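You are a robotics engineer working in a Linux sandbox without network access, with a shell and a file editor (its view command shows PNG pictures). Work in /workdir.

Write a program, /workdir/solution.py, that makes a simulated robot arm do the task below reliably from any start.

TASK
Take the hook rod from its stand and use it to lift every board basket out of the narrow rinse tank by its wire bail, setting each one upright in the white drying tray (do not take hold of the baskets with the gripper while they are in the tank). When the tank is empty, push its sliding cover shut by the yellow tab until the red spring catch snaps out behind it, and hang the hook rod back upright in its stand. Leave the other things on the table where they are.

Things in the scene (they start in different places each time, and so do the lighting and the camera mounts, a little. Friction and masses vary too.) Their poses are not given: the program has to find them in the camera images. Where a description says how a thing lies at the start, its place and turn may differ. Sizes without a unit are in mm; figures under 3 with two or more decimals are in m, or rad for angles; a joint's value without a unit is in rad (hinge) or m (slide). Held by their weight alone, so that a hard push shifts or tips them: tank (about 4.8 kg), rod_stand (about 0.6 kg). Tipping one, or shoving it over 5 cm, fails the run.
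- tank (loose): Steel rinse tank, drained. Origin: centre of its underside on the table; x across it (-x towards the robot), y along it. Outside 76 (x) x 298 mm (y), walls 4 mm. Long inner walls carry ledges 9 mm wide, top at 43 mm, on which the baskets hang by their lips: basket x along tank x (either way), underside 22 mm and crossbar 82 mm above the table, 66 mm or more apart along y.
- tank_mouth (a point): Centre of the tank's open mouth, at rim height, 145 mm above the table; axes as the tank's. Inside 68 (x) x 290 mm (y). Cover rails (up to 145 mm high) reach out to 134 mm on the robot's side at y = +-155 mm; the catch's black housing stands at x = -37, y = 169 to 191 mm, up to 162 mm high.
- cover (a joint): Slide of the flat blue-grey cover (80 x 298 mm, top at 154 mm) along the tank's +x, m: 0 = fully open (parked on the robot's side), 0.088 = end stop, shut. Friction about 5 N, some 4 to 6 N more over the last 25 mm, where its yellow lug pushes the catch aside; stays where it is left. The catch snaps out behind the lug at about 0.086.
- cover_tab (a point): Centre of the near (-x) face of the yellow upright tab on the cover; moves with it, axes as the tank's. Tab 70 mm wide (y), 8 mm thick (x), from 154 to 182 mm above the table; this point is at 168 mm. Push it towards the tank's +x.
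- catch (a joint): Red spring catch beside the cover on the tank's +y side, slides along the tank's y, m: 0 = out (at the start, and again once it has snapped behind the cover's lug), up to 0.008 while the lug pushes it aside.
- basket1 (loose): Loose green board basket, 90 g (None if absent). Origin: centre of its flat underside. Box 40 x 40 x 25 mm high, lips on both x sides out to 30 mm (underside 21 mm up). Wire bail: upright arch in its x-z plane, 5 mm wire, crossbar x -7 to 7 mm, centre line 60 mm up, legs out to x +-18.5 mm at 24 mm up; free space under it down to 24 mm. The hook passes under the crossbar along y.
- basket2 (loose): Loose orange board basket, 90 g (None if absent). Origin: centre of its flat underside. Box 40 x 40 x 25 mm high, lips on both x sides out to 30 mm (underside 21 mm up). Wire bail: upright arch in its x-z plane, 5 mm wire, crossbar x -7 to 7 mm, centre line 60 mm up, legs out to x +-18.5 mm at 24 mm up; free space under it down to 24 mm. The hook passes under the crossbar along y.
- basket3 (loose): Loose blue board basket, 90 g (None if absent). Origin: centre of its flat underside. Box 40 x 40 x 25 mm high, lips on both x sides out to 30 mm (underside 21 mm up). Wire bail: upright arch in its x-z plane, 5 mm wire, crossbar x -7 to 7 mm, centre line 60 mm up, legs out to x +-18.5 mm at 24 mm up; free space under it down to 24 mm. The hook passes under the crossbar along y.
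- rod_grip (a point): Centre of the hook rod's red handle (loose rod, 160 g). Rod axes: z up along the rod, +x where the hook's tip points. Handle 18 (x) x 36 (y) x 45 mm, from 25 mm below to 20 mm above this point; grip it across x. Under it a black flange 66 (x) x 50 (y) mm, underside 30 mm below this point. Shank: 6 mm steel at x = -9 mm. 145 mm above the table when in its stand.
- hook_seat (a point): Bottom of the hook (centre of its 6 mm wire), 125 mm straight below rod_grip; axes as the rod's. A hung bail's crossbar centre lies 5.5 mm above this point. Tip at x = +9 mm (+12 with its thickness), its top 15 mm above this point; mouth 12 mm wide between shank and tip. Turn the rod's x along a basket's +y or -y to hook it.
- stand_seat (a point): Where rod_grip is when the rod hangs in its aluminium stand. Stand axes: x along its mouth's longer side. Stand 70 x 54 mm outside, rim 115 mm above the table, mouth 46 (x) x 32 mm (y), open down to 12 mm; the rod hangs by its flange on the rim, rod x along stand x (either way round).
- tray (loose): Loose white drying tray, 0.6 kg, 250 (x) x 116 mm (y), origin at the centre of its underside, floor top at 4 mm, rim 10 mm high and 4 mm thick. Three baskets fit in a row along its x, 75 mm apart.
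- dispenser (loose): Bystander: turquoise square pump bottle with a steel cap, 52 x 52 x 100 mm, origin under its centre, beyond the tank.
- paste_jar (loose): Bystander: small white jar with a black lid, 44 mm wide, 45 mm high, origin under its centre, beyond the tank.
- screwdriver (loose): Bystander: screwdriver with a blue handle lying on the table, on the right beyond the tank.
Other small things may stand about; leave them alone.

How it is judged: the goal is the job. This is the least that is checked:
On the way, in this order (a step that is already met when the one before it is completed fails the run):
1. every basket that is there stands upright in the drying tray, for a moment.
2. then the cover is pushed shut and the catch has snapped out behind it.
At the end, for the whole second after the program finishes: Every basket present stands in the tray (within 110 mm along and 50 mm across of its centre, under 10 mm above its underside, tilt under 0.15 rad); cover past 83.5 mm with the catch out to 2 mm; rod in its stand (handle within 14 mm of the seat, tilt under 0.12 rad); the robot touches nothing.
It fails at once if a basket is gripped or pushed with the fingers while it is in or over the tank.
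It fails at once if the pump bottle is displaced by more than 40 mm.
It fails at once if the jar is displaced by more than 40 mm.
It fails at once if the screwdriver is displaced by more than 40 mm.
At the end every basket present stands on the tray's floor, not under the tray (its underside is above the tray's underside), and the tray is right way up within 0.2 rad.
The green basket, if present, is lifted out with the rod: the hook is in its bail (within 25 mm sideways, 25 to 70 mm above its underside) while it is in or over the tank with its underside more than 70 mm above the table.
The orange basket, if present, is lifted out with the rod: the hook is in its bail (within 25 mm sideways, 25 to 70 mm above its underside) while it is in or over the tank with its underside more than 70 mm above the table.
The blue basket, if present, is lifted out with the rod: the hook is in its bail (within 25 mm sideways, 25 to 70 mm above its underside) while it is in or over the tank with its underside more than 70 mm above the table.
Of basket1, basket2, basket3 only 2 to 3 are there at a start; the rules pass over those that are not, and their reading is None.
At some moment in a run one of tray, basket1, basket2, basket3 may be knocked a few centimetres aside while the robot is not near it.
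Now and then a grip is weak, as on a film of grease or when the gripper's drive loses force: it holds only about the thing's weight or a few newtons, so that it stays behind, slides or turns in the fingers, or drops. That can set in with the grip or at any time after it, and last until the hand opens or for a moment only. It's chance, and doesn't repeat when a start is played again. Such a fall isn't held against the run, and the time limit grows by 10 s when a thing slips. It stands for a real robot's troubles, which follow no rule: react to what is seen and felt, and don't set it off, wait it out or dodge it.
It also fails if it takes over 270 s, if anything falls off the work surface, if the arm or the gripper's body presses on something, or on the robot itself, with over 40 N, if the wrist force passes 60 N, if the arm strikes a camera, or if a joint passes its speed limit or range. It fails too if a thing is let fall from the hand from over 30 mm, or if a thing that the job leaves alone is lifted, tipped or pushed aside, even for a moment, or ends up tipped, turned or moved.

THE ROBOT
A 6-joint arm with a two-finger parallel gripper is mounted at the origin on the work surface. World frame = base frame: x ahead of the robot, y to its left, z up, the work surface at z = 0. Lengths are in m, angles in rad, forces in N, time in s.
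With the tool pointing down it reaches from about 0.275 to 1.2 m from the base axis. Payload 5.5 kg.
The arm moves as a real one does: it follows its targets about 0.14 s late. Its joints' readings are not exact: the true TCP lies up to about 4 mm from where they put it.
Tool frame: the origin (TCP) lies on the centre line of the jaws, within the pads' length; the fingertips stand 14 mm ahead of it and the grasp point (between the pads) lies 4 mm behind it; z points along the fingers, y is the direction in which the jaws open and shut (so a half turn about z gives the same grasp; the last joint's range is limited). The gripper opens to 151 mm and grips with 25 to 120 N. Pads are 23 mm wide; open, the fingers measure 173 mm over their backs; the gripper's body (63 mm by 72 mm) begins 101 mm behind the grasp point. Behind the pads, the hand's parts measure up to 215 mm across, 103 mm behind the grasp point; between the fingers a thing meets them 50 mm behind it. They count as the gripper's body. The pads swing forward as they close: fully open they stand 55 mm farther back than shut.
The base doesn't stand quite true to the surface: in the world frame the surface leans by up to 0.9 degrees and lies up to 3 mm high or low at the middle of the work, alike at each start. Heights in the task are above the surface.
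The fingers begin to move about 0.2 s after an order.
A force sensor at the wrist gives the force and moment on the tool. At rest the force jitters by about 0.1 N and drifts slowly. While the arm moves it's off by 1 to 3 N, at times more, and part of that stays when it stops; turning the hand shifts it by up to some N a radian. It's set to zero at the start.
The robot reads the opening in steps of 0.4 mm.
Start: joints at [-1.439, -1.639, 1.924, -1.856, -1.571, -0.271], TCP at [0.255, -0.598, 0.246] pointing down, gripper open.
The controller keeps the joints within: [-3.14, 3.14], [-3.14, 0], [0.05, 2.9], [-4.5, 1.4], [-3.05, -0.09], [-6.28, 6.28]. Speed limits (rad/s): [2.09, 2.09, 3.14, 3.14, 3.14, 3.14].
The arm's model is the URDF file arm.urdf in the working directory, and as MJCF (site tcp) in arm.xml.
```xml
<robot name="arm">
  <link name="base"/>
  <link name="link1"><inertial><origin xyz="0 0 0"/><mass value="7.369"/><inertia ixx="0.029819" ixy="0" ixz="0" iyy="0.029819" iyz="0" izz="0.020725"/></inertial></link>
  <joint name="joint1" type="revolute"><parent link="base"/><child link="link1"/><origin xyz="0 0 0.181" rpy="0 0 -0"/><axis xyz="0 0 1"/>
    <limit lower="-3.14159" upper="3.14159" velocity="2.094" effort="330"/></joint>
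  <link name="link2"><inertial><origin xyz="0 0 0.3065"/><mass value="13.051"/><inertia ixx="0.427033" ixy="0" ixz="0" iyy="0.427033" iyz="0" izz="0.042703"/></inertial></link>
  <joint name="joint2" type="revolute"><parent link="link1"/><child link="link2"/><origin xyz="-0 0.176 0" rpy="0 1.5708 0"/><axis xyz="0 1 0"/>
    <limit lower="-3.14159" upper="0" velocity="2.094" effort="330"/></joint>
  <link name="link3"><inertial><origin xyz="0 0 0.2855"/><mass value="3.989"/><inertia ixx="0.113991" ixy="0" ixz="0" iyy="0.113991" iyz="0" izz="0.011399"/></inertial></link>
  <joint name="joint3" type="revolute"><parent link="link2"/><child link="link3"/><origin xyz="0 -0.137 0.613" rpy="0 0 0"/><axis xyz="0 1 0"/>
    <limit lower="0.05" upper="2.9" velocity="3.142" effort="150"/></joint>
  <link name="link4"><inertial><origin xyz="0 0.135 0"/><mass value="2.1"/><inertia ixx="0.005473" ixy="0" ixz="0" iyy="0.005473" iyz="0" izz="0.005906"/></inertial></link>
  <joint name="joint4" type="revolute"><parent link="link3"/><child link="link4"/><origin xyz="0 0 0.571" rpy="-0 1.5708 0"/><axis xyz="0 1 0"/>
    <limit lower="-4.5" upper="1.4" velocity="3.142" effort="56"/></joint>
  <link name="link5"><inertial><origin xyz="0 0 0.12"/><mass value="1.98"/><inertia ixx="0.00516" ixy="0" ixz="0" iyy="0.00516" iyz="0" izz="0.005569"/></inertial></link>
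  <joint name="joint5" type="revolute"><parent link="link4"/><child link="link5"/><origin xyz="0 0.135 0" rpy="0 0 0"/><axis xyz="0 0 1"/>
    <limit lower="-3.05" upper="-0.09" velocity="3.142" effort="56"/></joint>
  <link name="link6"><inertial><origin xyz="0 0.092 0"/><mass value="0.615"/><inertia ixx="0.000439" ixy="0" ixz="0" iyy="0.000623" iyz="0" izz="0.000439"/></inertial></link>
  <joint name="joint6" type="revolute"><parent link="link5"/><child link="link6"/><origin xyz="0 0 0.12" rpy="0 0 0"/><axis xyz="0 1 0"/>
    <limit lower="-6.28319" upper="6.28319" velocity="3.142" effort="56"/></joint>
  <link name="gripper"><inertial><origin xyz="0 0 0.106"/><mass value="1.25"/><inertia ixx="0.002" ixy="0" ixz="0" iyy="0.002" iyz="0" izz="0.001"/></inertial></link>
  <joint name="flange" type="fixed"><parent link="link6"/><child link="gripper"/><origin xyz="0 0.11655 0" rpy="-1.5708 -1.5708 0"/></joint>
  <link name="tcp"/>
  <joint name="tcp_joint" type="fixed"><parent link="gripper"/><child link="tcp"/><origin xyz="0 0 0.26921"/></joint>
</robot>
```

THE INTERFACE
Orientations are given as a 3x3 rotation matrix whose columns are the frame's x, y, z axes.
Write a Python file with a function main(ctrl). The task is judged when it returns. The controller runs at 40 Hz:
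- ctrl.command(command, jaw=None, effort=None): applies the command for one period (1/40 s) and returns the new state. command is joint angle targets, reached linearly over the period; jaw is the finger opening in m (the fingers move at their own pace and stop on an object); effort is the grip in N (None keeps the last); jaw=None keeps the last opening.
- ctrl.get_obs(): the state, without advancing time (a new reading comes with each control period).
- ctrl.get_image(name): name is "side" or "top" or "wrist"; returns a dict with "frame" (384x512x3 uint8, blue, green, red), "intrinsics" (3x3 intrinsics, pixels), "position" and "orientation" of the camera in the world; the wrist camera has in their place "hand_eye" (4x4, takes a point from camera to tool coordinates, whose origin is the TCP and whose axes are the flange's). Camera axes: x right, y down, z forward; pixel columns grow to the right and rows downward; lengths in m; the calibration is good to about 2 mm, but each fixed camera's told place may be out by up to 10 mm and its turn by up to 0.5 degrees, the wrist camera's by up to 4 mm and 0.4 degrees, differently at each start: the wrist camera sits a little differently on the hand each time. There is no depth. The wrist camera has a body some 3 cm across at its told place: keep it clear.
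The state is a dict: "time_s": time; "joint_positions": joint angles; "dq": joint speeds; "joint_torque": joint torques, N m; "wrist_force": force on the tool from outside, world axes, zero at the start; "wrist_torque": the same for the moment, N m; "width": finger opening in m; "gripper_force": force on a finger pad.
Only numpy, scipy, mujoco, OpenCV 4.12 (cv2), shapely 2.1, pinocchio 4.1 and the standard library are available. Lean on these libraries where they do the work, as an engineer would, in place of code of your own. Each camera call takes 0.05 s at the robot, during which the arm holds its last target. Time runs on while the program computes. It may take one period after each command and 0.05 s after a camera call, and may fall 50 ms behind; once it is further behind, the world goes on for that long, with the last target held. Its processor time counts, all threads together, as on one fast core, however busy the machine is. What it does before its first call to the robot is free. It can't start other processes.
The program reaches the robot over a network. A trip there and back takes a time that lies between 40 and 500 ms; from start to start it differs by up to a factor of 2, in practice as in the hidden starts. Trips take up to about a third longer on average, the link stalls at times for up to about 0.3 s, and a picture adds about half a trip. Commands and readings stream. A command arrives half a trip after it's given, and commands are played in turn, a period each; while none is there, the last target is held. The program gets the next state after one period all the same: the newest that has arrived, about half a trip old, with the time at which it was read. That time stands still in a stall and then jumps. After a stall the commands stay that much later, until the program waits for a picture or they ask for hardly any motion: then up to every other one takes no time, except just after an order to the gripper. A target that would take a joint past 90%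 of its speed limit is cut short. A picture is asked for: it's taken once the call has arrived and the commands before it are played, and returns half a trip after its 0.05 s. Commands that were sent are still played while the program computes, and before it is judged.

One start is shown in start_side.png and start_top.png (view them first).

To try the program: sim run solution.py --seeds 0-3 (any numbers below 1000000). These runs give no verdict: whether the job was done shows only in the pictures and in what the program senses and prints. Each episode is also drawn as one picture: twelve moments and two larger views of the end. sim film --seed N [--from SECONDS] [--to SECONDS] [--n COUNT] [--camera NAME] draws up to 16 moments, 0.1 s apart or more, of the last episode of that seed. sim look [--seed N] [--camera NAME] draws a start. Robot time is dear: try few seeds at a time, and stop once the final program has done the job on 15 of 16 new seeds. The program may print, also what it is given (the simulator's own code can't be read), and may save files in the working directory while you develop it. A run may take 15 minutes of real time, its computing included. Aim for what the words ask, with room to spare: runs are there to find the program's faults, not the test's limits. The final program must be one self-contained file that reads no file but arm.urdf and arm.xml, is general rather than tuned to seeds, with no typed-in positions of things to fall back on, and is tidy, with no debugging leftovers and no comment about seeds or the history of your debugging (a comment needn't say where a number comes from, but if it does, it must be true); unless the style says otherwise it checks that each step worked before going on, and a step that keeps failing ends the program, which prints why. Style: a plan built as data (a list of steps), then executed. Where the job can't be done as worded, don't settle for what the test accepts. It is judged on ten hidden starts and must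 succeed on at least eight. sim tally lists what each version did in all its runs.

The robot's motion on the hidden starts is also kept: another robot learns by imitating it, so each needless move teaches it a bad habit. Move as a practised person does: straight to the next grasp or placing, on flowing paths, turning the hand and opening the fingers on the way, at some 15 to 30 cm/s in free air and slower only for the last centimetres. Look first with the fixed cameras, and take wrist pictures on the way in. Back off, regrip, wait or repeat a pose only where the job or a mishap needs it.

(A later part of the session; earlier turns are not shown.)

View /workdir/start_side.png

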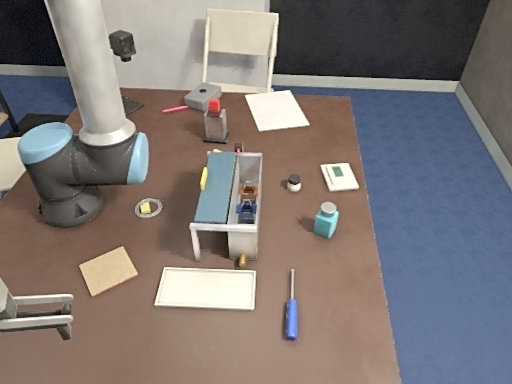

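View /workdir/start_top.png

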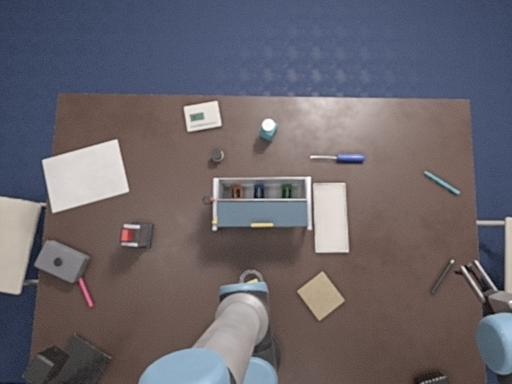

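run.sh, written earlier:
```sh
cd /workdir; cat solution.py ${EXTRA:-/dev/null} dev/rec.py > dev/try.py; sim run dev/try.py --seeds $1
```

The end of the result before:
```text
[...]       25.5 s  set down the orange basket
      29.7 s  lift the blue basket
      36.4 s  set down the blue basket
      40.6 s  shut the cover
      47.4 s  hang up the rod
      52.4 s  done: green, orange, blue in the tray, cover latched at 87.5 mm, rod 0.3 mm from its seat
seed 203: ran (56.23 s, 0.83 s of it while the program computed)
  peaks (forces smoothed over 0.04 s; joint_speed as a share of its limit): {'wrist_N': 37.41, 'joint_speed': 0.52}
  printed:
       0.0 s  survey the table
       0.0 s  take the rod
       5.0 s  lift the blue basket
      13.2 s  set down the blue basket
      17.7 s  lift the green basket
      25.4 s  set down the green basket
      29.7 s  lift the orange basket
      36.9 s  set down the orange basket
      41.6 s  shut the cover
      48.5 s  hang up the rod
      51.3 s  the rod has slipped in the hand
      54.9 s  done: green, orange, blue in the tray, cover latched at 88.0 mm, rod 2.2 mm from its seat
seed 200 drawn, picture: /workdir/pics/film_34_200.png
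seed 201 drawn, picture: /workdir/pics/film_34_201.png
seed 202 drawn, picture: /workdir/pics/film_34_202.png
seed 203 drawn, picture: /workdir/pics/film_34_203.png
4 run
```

```bash
cd /workdir && cat > dev/ends.py <<'E'
import sys,glob,cv2,numpy as np
r=[]
for s in sys.argv[1:]:
    f=sorted(glob.glob(f'/workdir/pics/film_*_{s}.png'),key=lambda f:int(f.split('_')[-2]))[-1]
    im=cv2.imread(f)[675:].copy();cv2.putText(im,s,(500,40),0,1.2,(0,255,255),2);r.append(im)
cv2.imwrite('/workdir/m.png',np.vstack(r))
E
python dev/ends.py 200 201 202 203; sim film --seed 203 --from 44 --to 55 --n 16 --camera wrist
```

View /workdir/m.png

```text
picture: /workdir/pics/part_5_203.png
```

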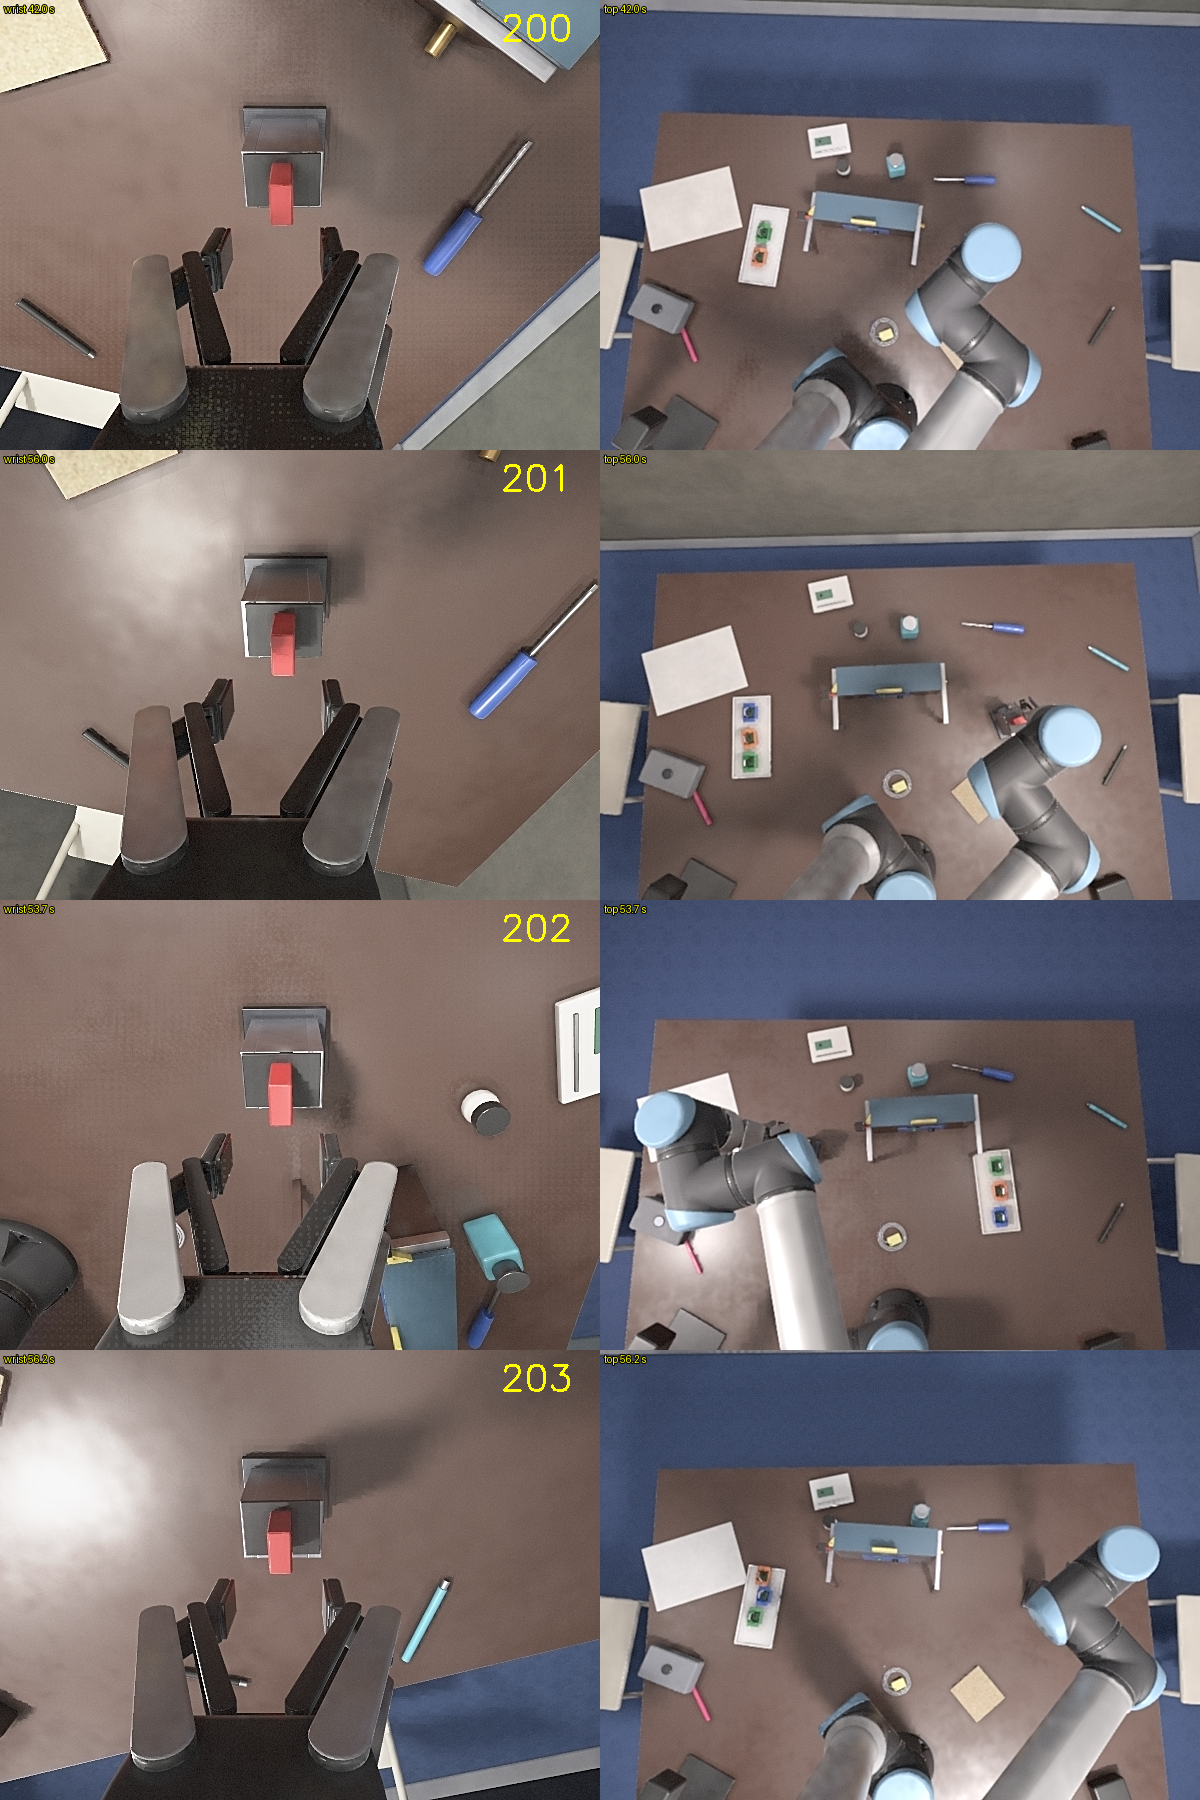

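```bash
cd /workdir && sim film --seed 203 --from 27 --to 42 --n 16 --camera wrist
```

View /workdir/pics/part_5_203.png

View /workdir/pics/part_6_203.png

```text
picture: /workdir/pics/part_6_203.png
```

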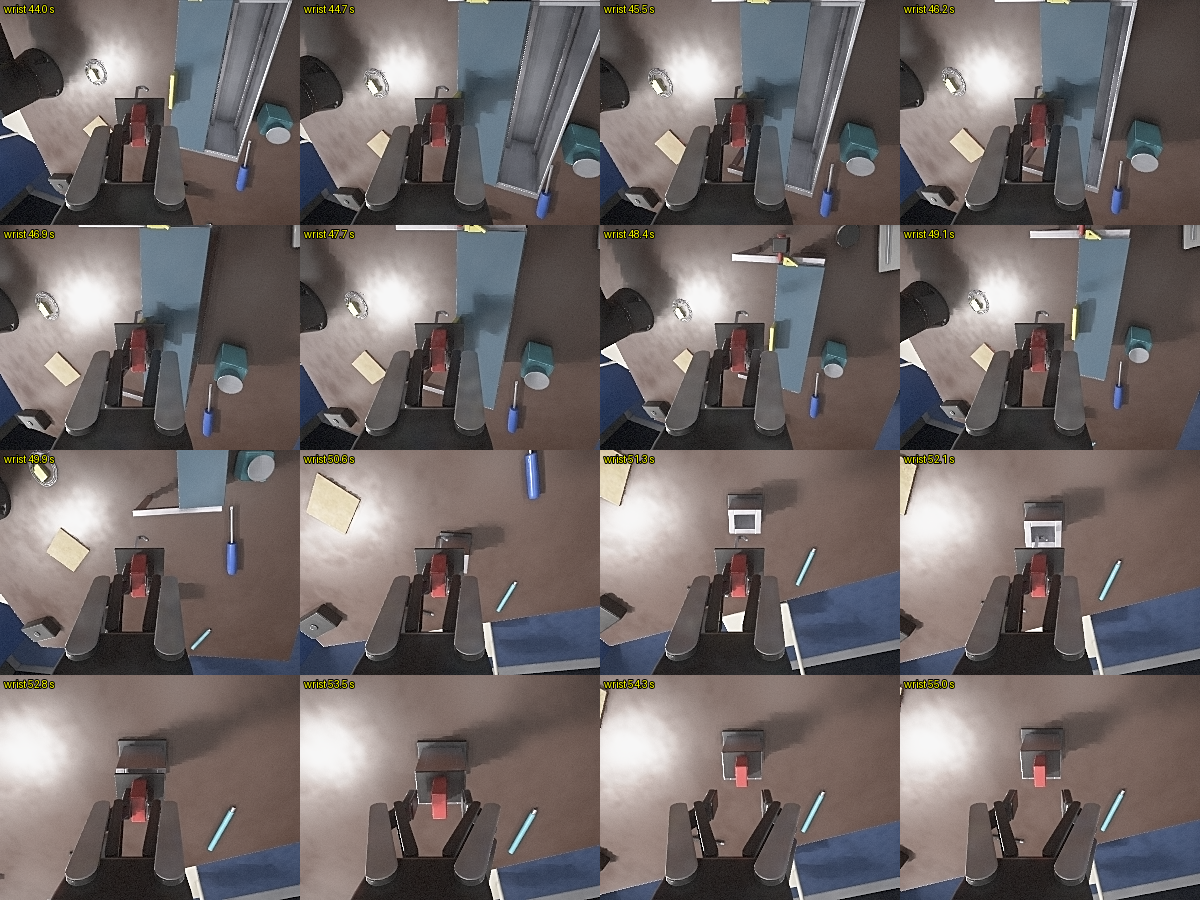

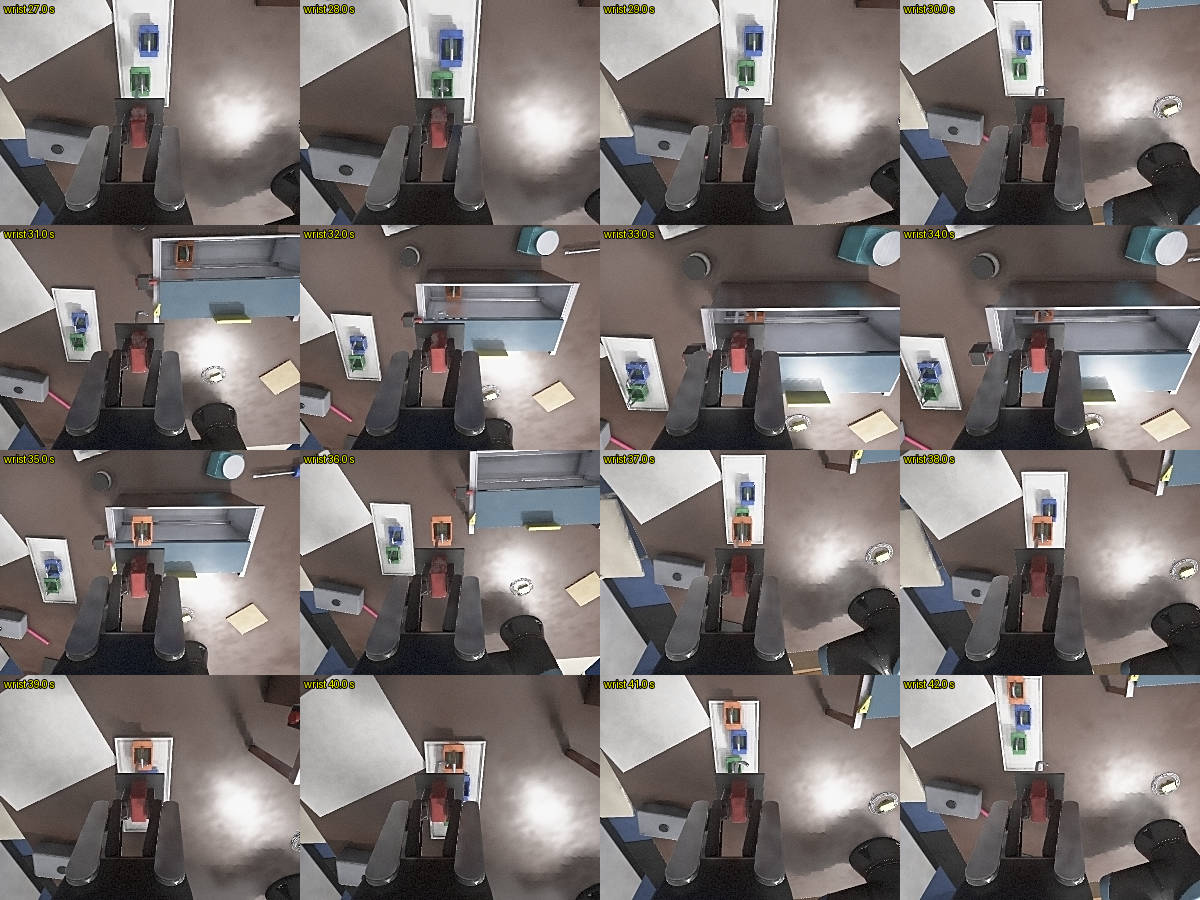

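```bash
cd /workdir && sim run solution.py --seeds 204-207 > dev/f204.txt 2>&1; grep -vE "s  (survey|lift the|set down|shut the|take the|hang up the rod$)|printed|drawn" dev/f204.txt; python dev/ends.py 204 205 206 207
```

View /workdir/m.png

```text
seed 204: ran (43.53 s, 0.44 s of it while the program computed)
  peaks (forces smoothed over 0.04 s; joint_speed as a share of its limit): {'wrist_N': 31.45, 'joint_speed': 0.51}
      42.2 s  done: green, orange in the tray, cover latched at 86.5 mm, rod 2.1 mm from its seat
seed 205: ran (41.73 s, 0.45 s of it while the program computed)
  peaks (forces smoothed over 0.04 s; joint_speed as a share of its limit): {'wrist_N': 34.94, 'joint_speed': 0.49}
      34.0 s  the rod has slipped in the hand
      40.4 s  done: green, blue in the tray, cover latched at 87.0 mm, rod 3.6 mm from its seat
seed 206: ran (38.85 s, 0.1 s of it while the program computed)
  peaks (forces smoothed over 0.04 s; joint_speed as a share of its limit): {'wrist_N': 8.94, 'joint_speed': 0.34}
      15.2 s  failed to set down the orange basket: the orange basket is not on the hook
      22.4 s  failed to set down the blue basket: the blue basket is not on the hook
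      29.9 s  failed to set down the blue basket: the blue basket is not on the hook
      37.5 s  failed to set down the blue basket: the blue basket is not on the hook
      37.5 s  giving up after 3 tries
seed 207: ran (53.68 s, 0.64 s of it while the program computed)
  peaks (forces smoothed over 0.04 s; joint_speed as a share of its limit): {'wrist_N': 35.7, 'joint_speed': 0.32}
      52.4 s  done: green, orange, blue in the tray, cover latched at 86.5 mm, rod 1.2 mm from its seat
4 run
```

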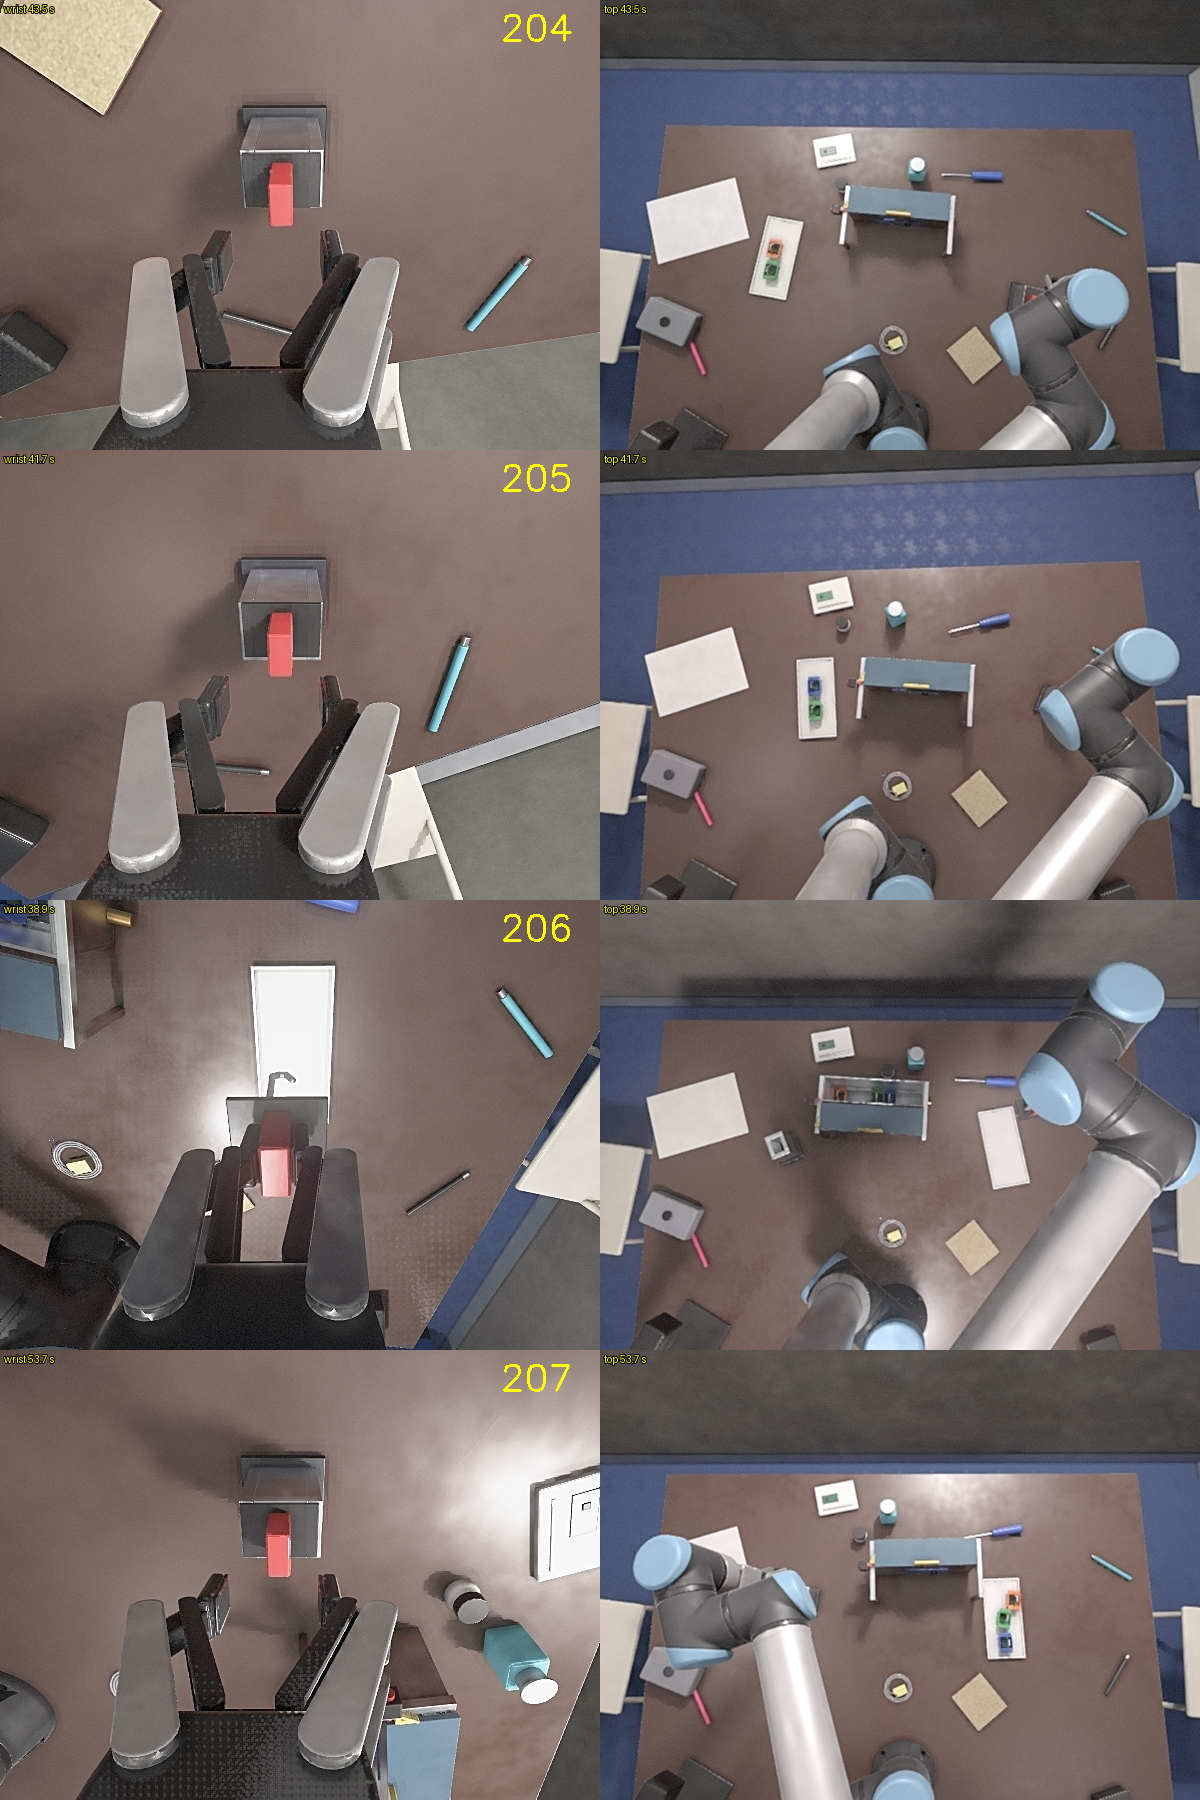

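```bash
cd /workdir && bash dev/run.sh 205-206 > dev/log206.txt 2>&1; grep -E "in hand|SLIP|saved|seed" dev/log206.txt | head -16; sed -n '/seed 206: ran/,$p' dev/log206.txt | head -50; cat dev/u.py dev/pics.py
```

```text
seed 205: ran (41.59 s, 0.6 s of it while the program computed)
       7.2 s    in hand 0.0 0.69 35
      12.9 s    in hand 0.0 0.66 35
      16.9 s    in hand 0.0 0.67 36
      18.3 s    in hand 0.0 0.68 36
      23.5 s    in hand 0.0 0.68 35
      27.4 s    in hand 0.0 0.67 35
      29.4 s    in hand -0.5 0.52 36
      34.2 s    in hand -1.0 0.55 94
      36.8 s    in hand 0.0 0.53 94
    saved 433657
seed 206: ran (55.86 s, 0.79 s of it while the program computed)
       9.1 s    in hand 0.5 0.75 35
      15.2 s    in hand 0.0 0.96 35
      19.2 s    in hand 0.0 0.95 35
      21.5 s    in hand 0.0 0.82 35
seed 206: ran (55.86 s, 0.79 s of it while the program computed)
  peaks (forces smoothed over 0.04 s; joint_speed as a share of its limit): {'wrist_N': 34.97, 'joint_speed': 0.34}
  printed:
       0.0 s  survey the table
       0.0 s      green 8.2
       0.0 s      orange 8.7
       0.0 s      blue 7.5
       0.0 s  tank [663.0, 70.4, -0.0, -0.0, -0.0, -3.0] 0.94 0.006000000000000005 tray [514.4, -337.9, 0.0, -0.0, -0.0, 10.7] 1.0 rod [507.2, 353.8, 145.0, 0.0, -0.0, -64.6] 0.8763440860215054
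       0.0 s  take the rod
       4.6 s    rod [515.3, 354.5, 143.0, 0.0, -0.0, -63.7] 0.62
       7.6 s    stand [515.4, 356.1, 1.2, 0.0, 0.0, 24.0] 0.98
       7.6 s    grip [1.5, 0.1, 0.0, 0.0, -0.0, -0.0] 0.64
       7.6 s    shank 9.756504 8.4974165
       7.6 s  lift the orange basket
       9.1 s    in hand 0.5 0.75 35
       9.1 s    cover [679.8, 70.7, 1.1, 0.0, 0.0, -2.5] 0.94
       9.1 s    tank [676.1, 69.5, 0.0, 0.0, 0.0, -2.6] 0.96 2.7
       9.1 s      green 9.9
       9.1 s      green [-0.8, -6.0, 22.0, -0.0, -0.0, 0.2] 0.71
       9.1 s      orange 6.7
       9.1 s      orange [-1.2, 100.7, 22.0, 0.0, -0.0, 0.2] 1.0
       9.1 s      blue 16.4
       9.1 s      blue [-1.1, -91.8, 22.0, 0.0, -0.0, 0.3] 0.85
      15.0 s  set down the orange basket
      15.2 s    in hand 0.0 0.96 35
      15.2 s      orange hanging [0.2, 6.7, 1.0, 5.6, -0.7, -1.2] 15.6 0.93
      15.2 s    tray [523.6, -341.1, 1.1, -0.0, 0.0, 10.8] 1.0
      19.2 s    in hand 0.0 0.95 35
      19.2 s    tray [523.8, -340.0, 1.0, 0.0, -0.0, 10.9] 1.0
      19.2 s      orange standing [77.1, 4.4, 4.0, 0.6, -2.3, -1.6] 17.0 0.98
      19.2 s  lift the green basket
      21.5 s    in hand 0.0 0.82 35
      21.5 s    cover [678.6, 70.6, 0.3, -0.0, -0.0, -2.4] 0.98
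      21.5 s    tank [675.7, 70.0, 0.5, 0.0, 0.0, -2.5] 0.95 3.1
      21.5 s      green 8.7
      21.5 s      green [-1.1, -5.4, 22.0, 0.0, -0.0, -0.0] 0.76
      21.5 s      blue 12.6
      21.5 s      blue [-0.8, -92.0, 22.0, -0.0, -0.0, 0.1] 0.96
      26.9 s  set down the green basket
      27.2 s    in hand 0.0 0.94 35
      27.2 s      green hanging [0.4, 10.5, -0.8, 7.3, -0.1, 0.4] 16.1 0.98
      27.2 s    tray [523.5, -340.9, 0.9, 0.0, -0.0, 10.8] 1.0
      27.2 s      orange standing [75.1, 5.1, 4.5, 1.7, 2.3, -1.0] 18.4 0.99
      31.1 s    in hand 0.0 0.96 35
      31.1 s    tray [523.2, -340.0, 1.0, 0.0, -0.0, 10.9] 1.0
      31.1 s      green standing [1.9, 6.9, 4.3, 0.5, 0.4, -0.3] 16.2 0.96
      31.1 s      orange standing [76.4, 4.5, 5.1, 0.6, 2.1, -1.5] 18.3 0.92
      31.1 s  lift the blue basket
      33.2 s    in hand 0.0 0.81 35
      33.2 s    cover [678.3, 70.4, 1.1, 0.0, -0.0, -2.2] 0.97
import sys,os;sys.path.insert(0,'/workdir')
from c import *
from solution import *
def load(k):return pickle.load(open('/workdir/data/r_%s.pkl'%k,'rb'))
def mk(c):
    if 'hand_eye' not in c:
        C=np.eye(4);C[:3,:3]=c['orientation'];C[:3,3]=c['position'];return View(c,C)
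    T=fk(c['obs']['joint_positions']);return View(c,T@c['hand_eye'],[(hand_shape(c['obs']['width']),T)])
def show(T):return np.r_[T[:3, 3] * 1000, Rotation.from_matrix(T[:3, :3]).as_euler("xyz", degrees=True)].round(1).tolist()
def rect(v,T,half,cell):
    n=np.ceil(np.asarray(half)/cell).astype(int);y,x=np.mgrid[-n[1]:n[1]+1,-n[0]:n[0]+1]*cell
    return v.sample(v.project(apply(T,np.dstack([x,y,0*x])))).clip(0,255).astype(np.uint8)
import sys
from c import *
p,l,_=pickle.load(open('../data/r_%s.pkl'%sys.argv[1],'rb'))
f=[]
for i,c in enumerate(p):
    im=c['frame'].copy();cv2.putText(im,'%d %.1f'%(i,c['obs']['time_s']),(5,20),0,.6,(0,255,255),2);f.append(im)
if len(sys.argv)>2:f=[f[int(i)] for i in sys.argv[2].split(',')]
n=4 if len(f)>9 else 3
f+=[f[0]*0]*(-len(f)%n)
cv2.imwrite('../m.png',np.vstack([np.hstack(f[k:k+n]) for k in range(0,len(f),n)]))
```

```bash
cd /workdir/dev && grep saved log206.txt; ls ../data | tr '\n' ' '; cat > t20.py <<'E'
from u import *
import glob
f=[]
for fn in sorted(glob.glob('../data/r_*.pkl'),key=os.path.getmtime):
    k=fn.split('_')[-1][:-4]
    try:p=load(k)[0]
    except Exception as e: print(k,e);continue
    w=[i for i,c in enumerate(p) if 'hand_eye' in c and 0.01<c['obs']['width']<.03]
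    if not w: continue
    im=cv2.resize(p[w[0]]['frame'][110:270,180:300],None,fx=2,fy=2,interpolation=cv2.INTER_CUBIC);cv2.putText(im,k,(5,20),0,.6,(0,255,255),2);f.append(im)
f+=[f[0]*0]*(-len(f)%7)
cv2.imwrite('../m.png',np.vstack([np.hstack(f[k:k+7]) for k in range(0,len(f),7)]))
E
python t20.py
```

View /workdir/m.png

```text
    saved 433657
    saved 427019
inhand.pkl p1.pkl r_395186.pkl r_397239.pkl r_407155.pkl r_410231.pkl r_411190.pkl r_412597.pkl r_413696.pkl r_415653.pkl r_417085.pkl r_417553.pkl r_419557.pkl r_422955.pkl r_427019.pkl r_429016.pkl r_430809.pkl r_431101.pkl r_433657.pkl r_437754.pkl r_441498.pkl r_442059.pkl r_445473.pkl r_445582.pkl s_411190.pkl s_417085.pkl
```

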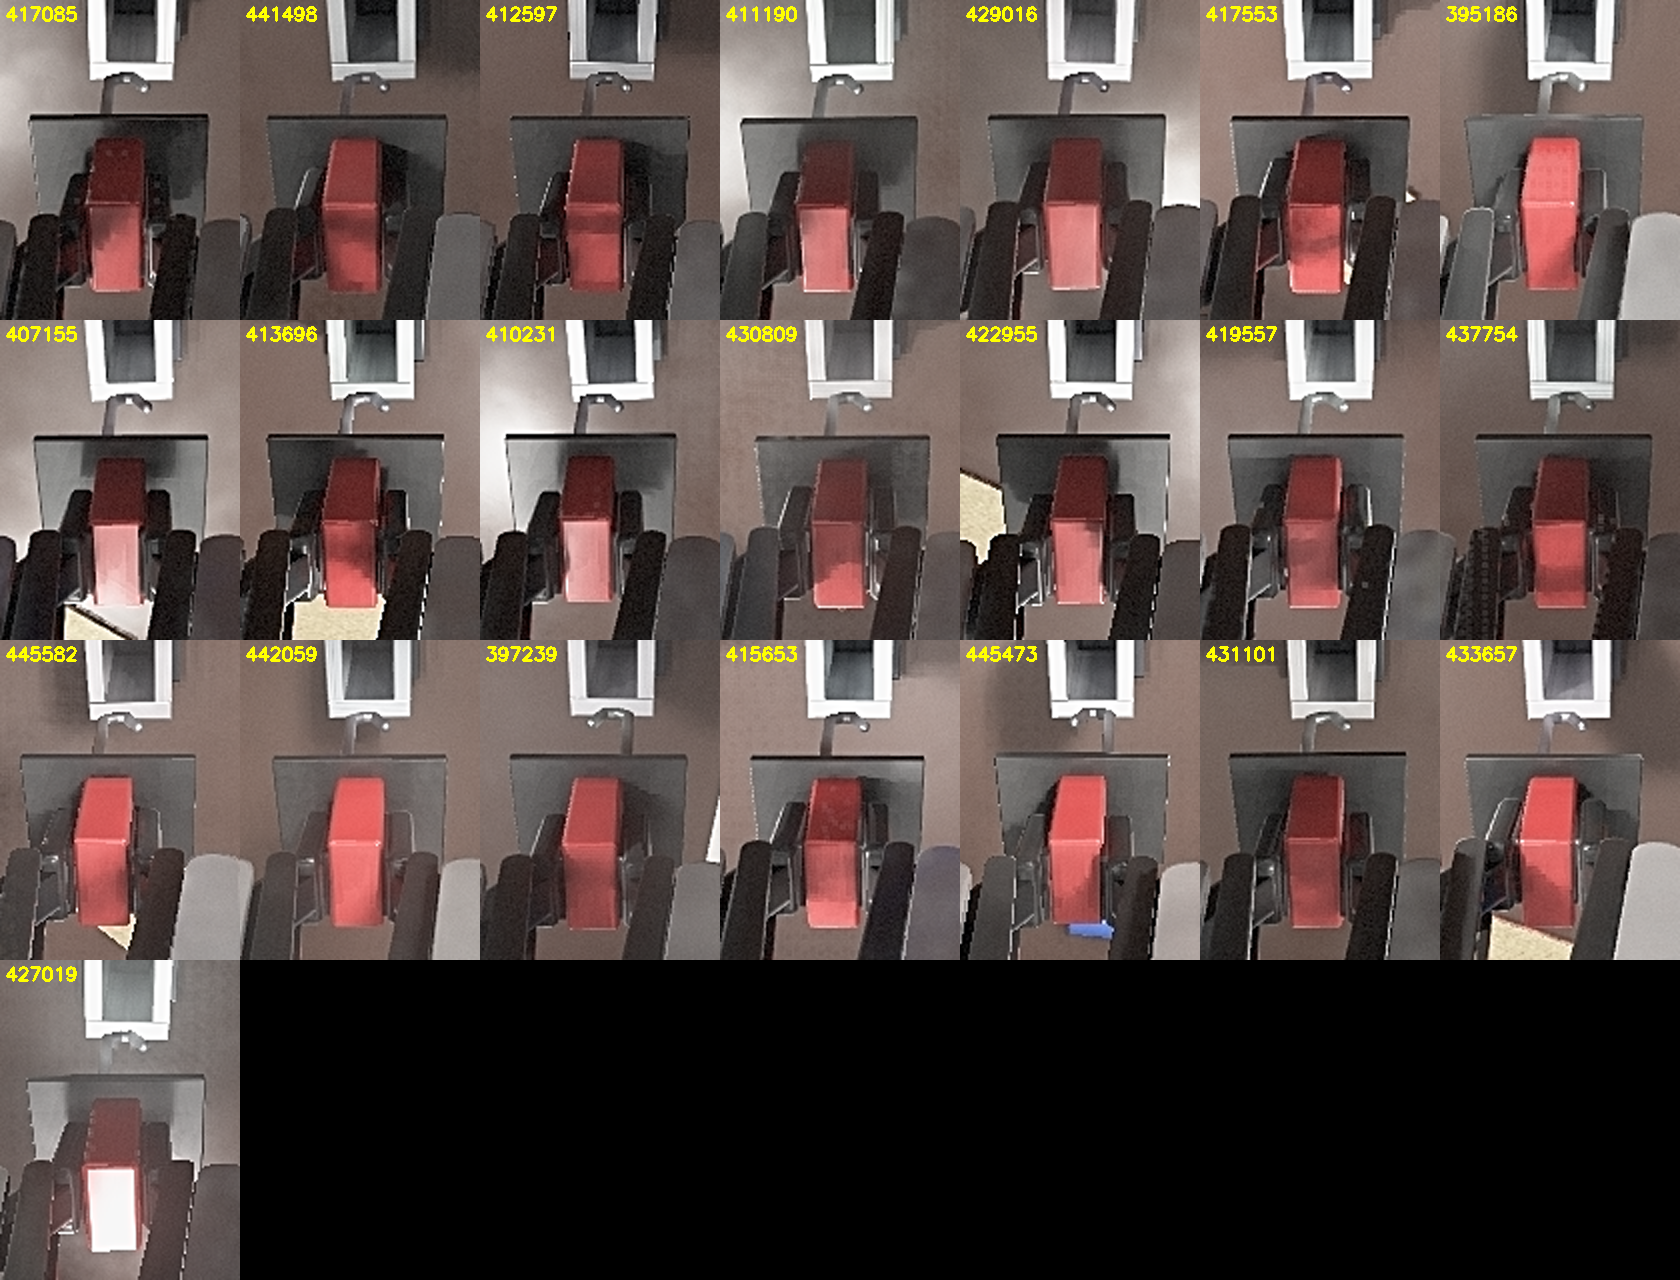

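```bash
cd /workdir/dev && cat > t21.py <<'E'
from u import *
import glob,io,contextlib,solution
def ridge(view,T):
    pixels = view.project(apply(T, [[-0.009, 0, z] for z in np.linspace(-0.109, -0.087, 14)]))
    across = sample(view.image, pixels[:, None] + np.outer(np.arange(-7, 7.1, 0.5), (1, 0))).mean(axis=0)
    left,right=across[6:-6+0 or None]*0,None
    mid=across[8:-8]; l=across[:-16]; r=across[16:]
    return np.minimum(np.linalg.norm(mid-l,axis=1),np.linalg.norm(mid-r,axis=1)).max(), np.sqrt(np.sum((mid-l)*(mid-r),axis=1).clip(0)).max()
class Replay:
    def __init__(s,calls): s.c=iter(calls)
    def nxt(s,k):
        a,o=next(s.c)
        assert a==k
        return o
for fn in sorted(glob.glob('../data/r_*.pkl'),key=os.path.getmtime)[2:]:
    k=fn.split('_')[-1][:-4]
    p=load(k)[0]
    w=[i for i,c in enumerate(p) if 'hand_eye' in c and 0.01<c['obs']['width']<.03]
    v=mk(p[w[0]]);tool=fk(p[w[0]]['obs']['joint_positions'])
    g=inv(pose((0,0,.001))@pose(pitch=LEAN)@POINT_DOWN)@pose(yaw=-np.pi/2)
    rod=v.search(HANDLE,tool@g,twists(x=(-.008,.008,.001),y=(-.006,.006,.002),z=(-.006,.006,.002)))
    rod,f=v.fit(HANDLE,rod,(.002,.001,.001,.001,.003,.03),(3,2,1.5));g=inv(tool)@rod
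    out=[]
    for i in w[:9]:
        v=mk(p[i]);T=fk(p[i]['obs']['joint_positions'])@g
        out.append('%3.0f/%-3.0f'%(ridge(v,T)[1],ridge(v,T@pose(yaw=np.pi))[1]))
    print(k,round(f,2),' '.join(out))
E
python t21.py
```

```text
412597 0.97  46/13  132/0   189/23  172/77   45/7    86/21  175/74   42/17   65/19 
411190 1.0  88/38   71/48  127/18  246/42   90/47  107/19  228/45   66/37  144/10 
429016 1.0  86/17   36/52  186/21  112/50    8/44  126/30  114/72   21/48  139/19 
417553 0.98  90/15   32/16  145/14  290/49   50/20  136/9   291/36   41/23   89/0  
395186 0.86  99/31   37/16   52/10   34/23   30/22  151/23   73/87   51/15   23/20 
407155 0.87  99/32   98/0    21/2    45/7    86/25  104/24  259/127 115/24   95/48 
413696 0.96 113/31   32/45  134/11  110/9    90/38   94/43   36/45 
410231 0.98 144/34   38/92   84/43   73/117  20/63  106/35   59/114  36/34   58/27 
430809 0.98  41/18   63/14  246/19  231/43   44/17  109/18  238/63   19/19   71/28 
422955 0.96  83/28   56/24   94/31  205/107  43/41   49/44  224/89   48/32   46/40 
419557 0.99  80/27   40/6   184/7   113/167  25/7    78/17   99/173  38/10  138/14 
437754 0.96  46/5    87/0   146/25   73/117  63/11   83/8    72/92   56/10   92/12 
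445582 0.77  38/31    4/20    5/8  
442059 1.0  79/7     0/18    3/44 
397239 0.98   1/42    2/20   26/172   4/34    6/22    7/118   6/232   6/243   7/121
415653 0.97 105/17 
445473 0.93   0/44    7/33   52/173  24/113  11/102  23/279   9/164  19/88    5/58 
431101 0.99  62/34   84/48  174/26   67/98   64/41  162/20   83/14   91/14  139/17 
433657 0.86  19/30   62/32   50/8   227/97   59/9    80/22  235/140  40/28   50/29 
427019 0.56  35/26   60/19  149/26  147/93   56/24  143/61  151/90   93/25  166/9
```

```bash
cd /workdir/dev && cat > t22.py <<'E'
from u import *
import glob
D=[];ims=[]
for fn in sorted(glob.glob('../data/r_*.pkl'),key=os.path.getmtime)[2:]:
    k=fn.split('_')[-1][:-4]
    p=load(k)[0]
    w=[i for i,c in enumerate(p) if 'hand_eye' in c and 0.01<c['obs']['width']<.03]
    v=mk(p[w[0]]);tool=fk(p[w[0]]['obs']['joint_positions'])
    g=inv(pose((0,0,.001))@pose(pitch=LEAN)@POINT_DOWN)@pose(yaw=-np.pi/2)
    rod=v.search(HANDLE,tool@g,twists(x=(-.008,.008,.001),y=(-.006,.006,.002),z=(-.006,.006,.002)))
    rod,f=v.fit(HANDLE,rod,(.002,.001,.001,.001,.003,.03),(3,2,1.5));g=inv(tool)@rod
    if k in('397239','445473'):g=g@pose(yaw=np.pi)
    D.append((k,[(mk(p[i]),fk(p[i]['obs']['joint_positions'])@g) for i in w[:(1 if k in('445582','442059') else 8)]]))
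    v,T=D[-1][1][0];c=v.project(apply(T,(0,0,-.1))).round().astype(int)
    im=cv2.resize(v.image[c[1]-20:c[1]+20,c[0]-25:c[0]+25].astype(np.uint8),None,fx=6,fy=6,interpolation=cv2.INTER_NEAREST)
    for x in(-.009,.009):
        for z in(-.11,-.1,-.09,-.08): cv2.circle(im,tuple(((v.project(apply(T,(x,0,z)))-c+(25.5,20.5))*6).astype(int).tolist()),2,(0,255,0),-1)
    cv2.putText(im,k,(5,20),0,.6,(0,255,255),2);ims.append(im)
cv2.imwrite('../m.png',np.vstack([np.hstack(ims[k:k+5]) for k in range(0,20,5)]))
pickle.dump(D,open('../data/shank.pkl','wb'))
E
python t22.py
```

View /workdir/m.png

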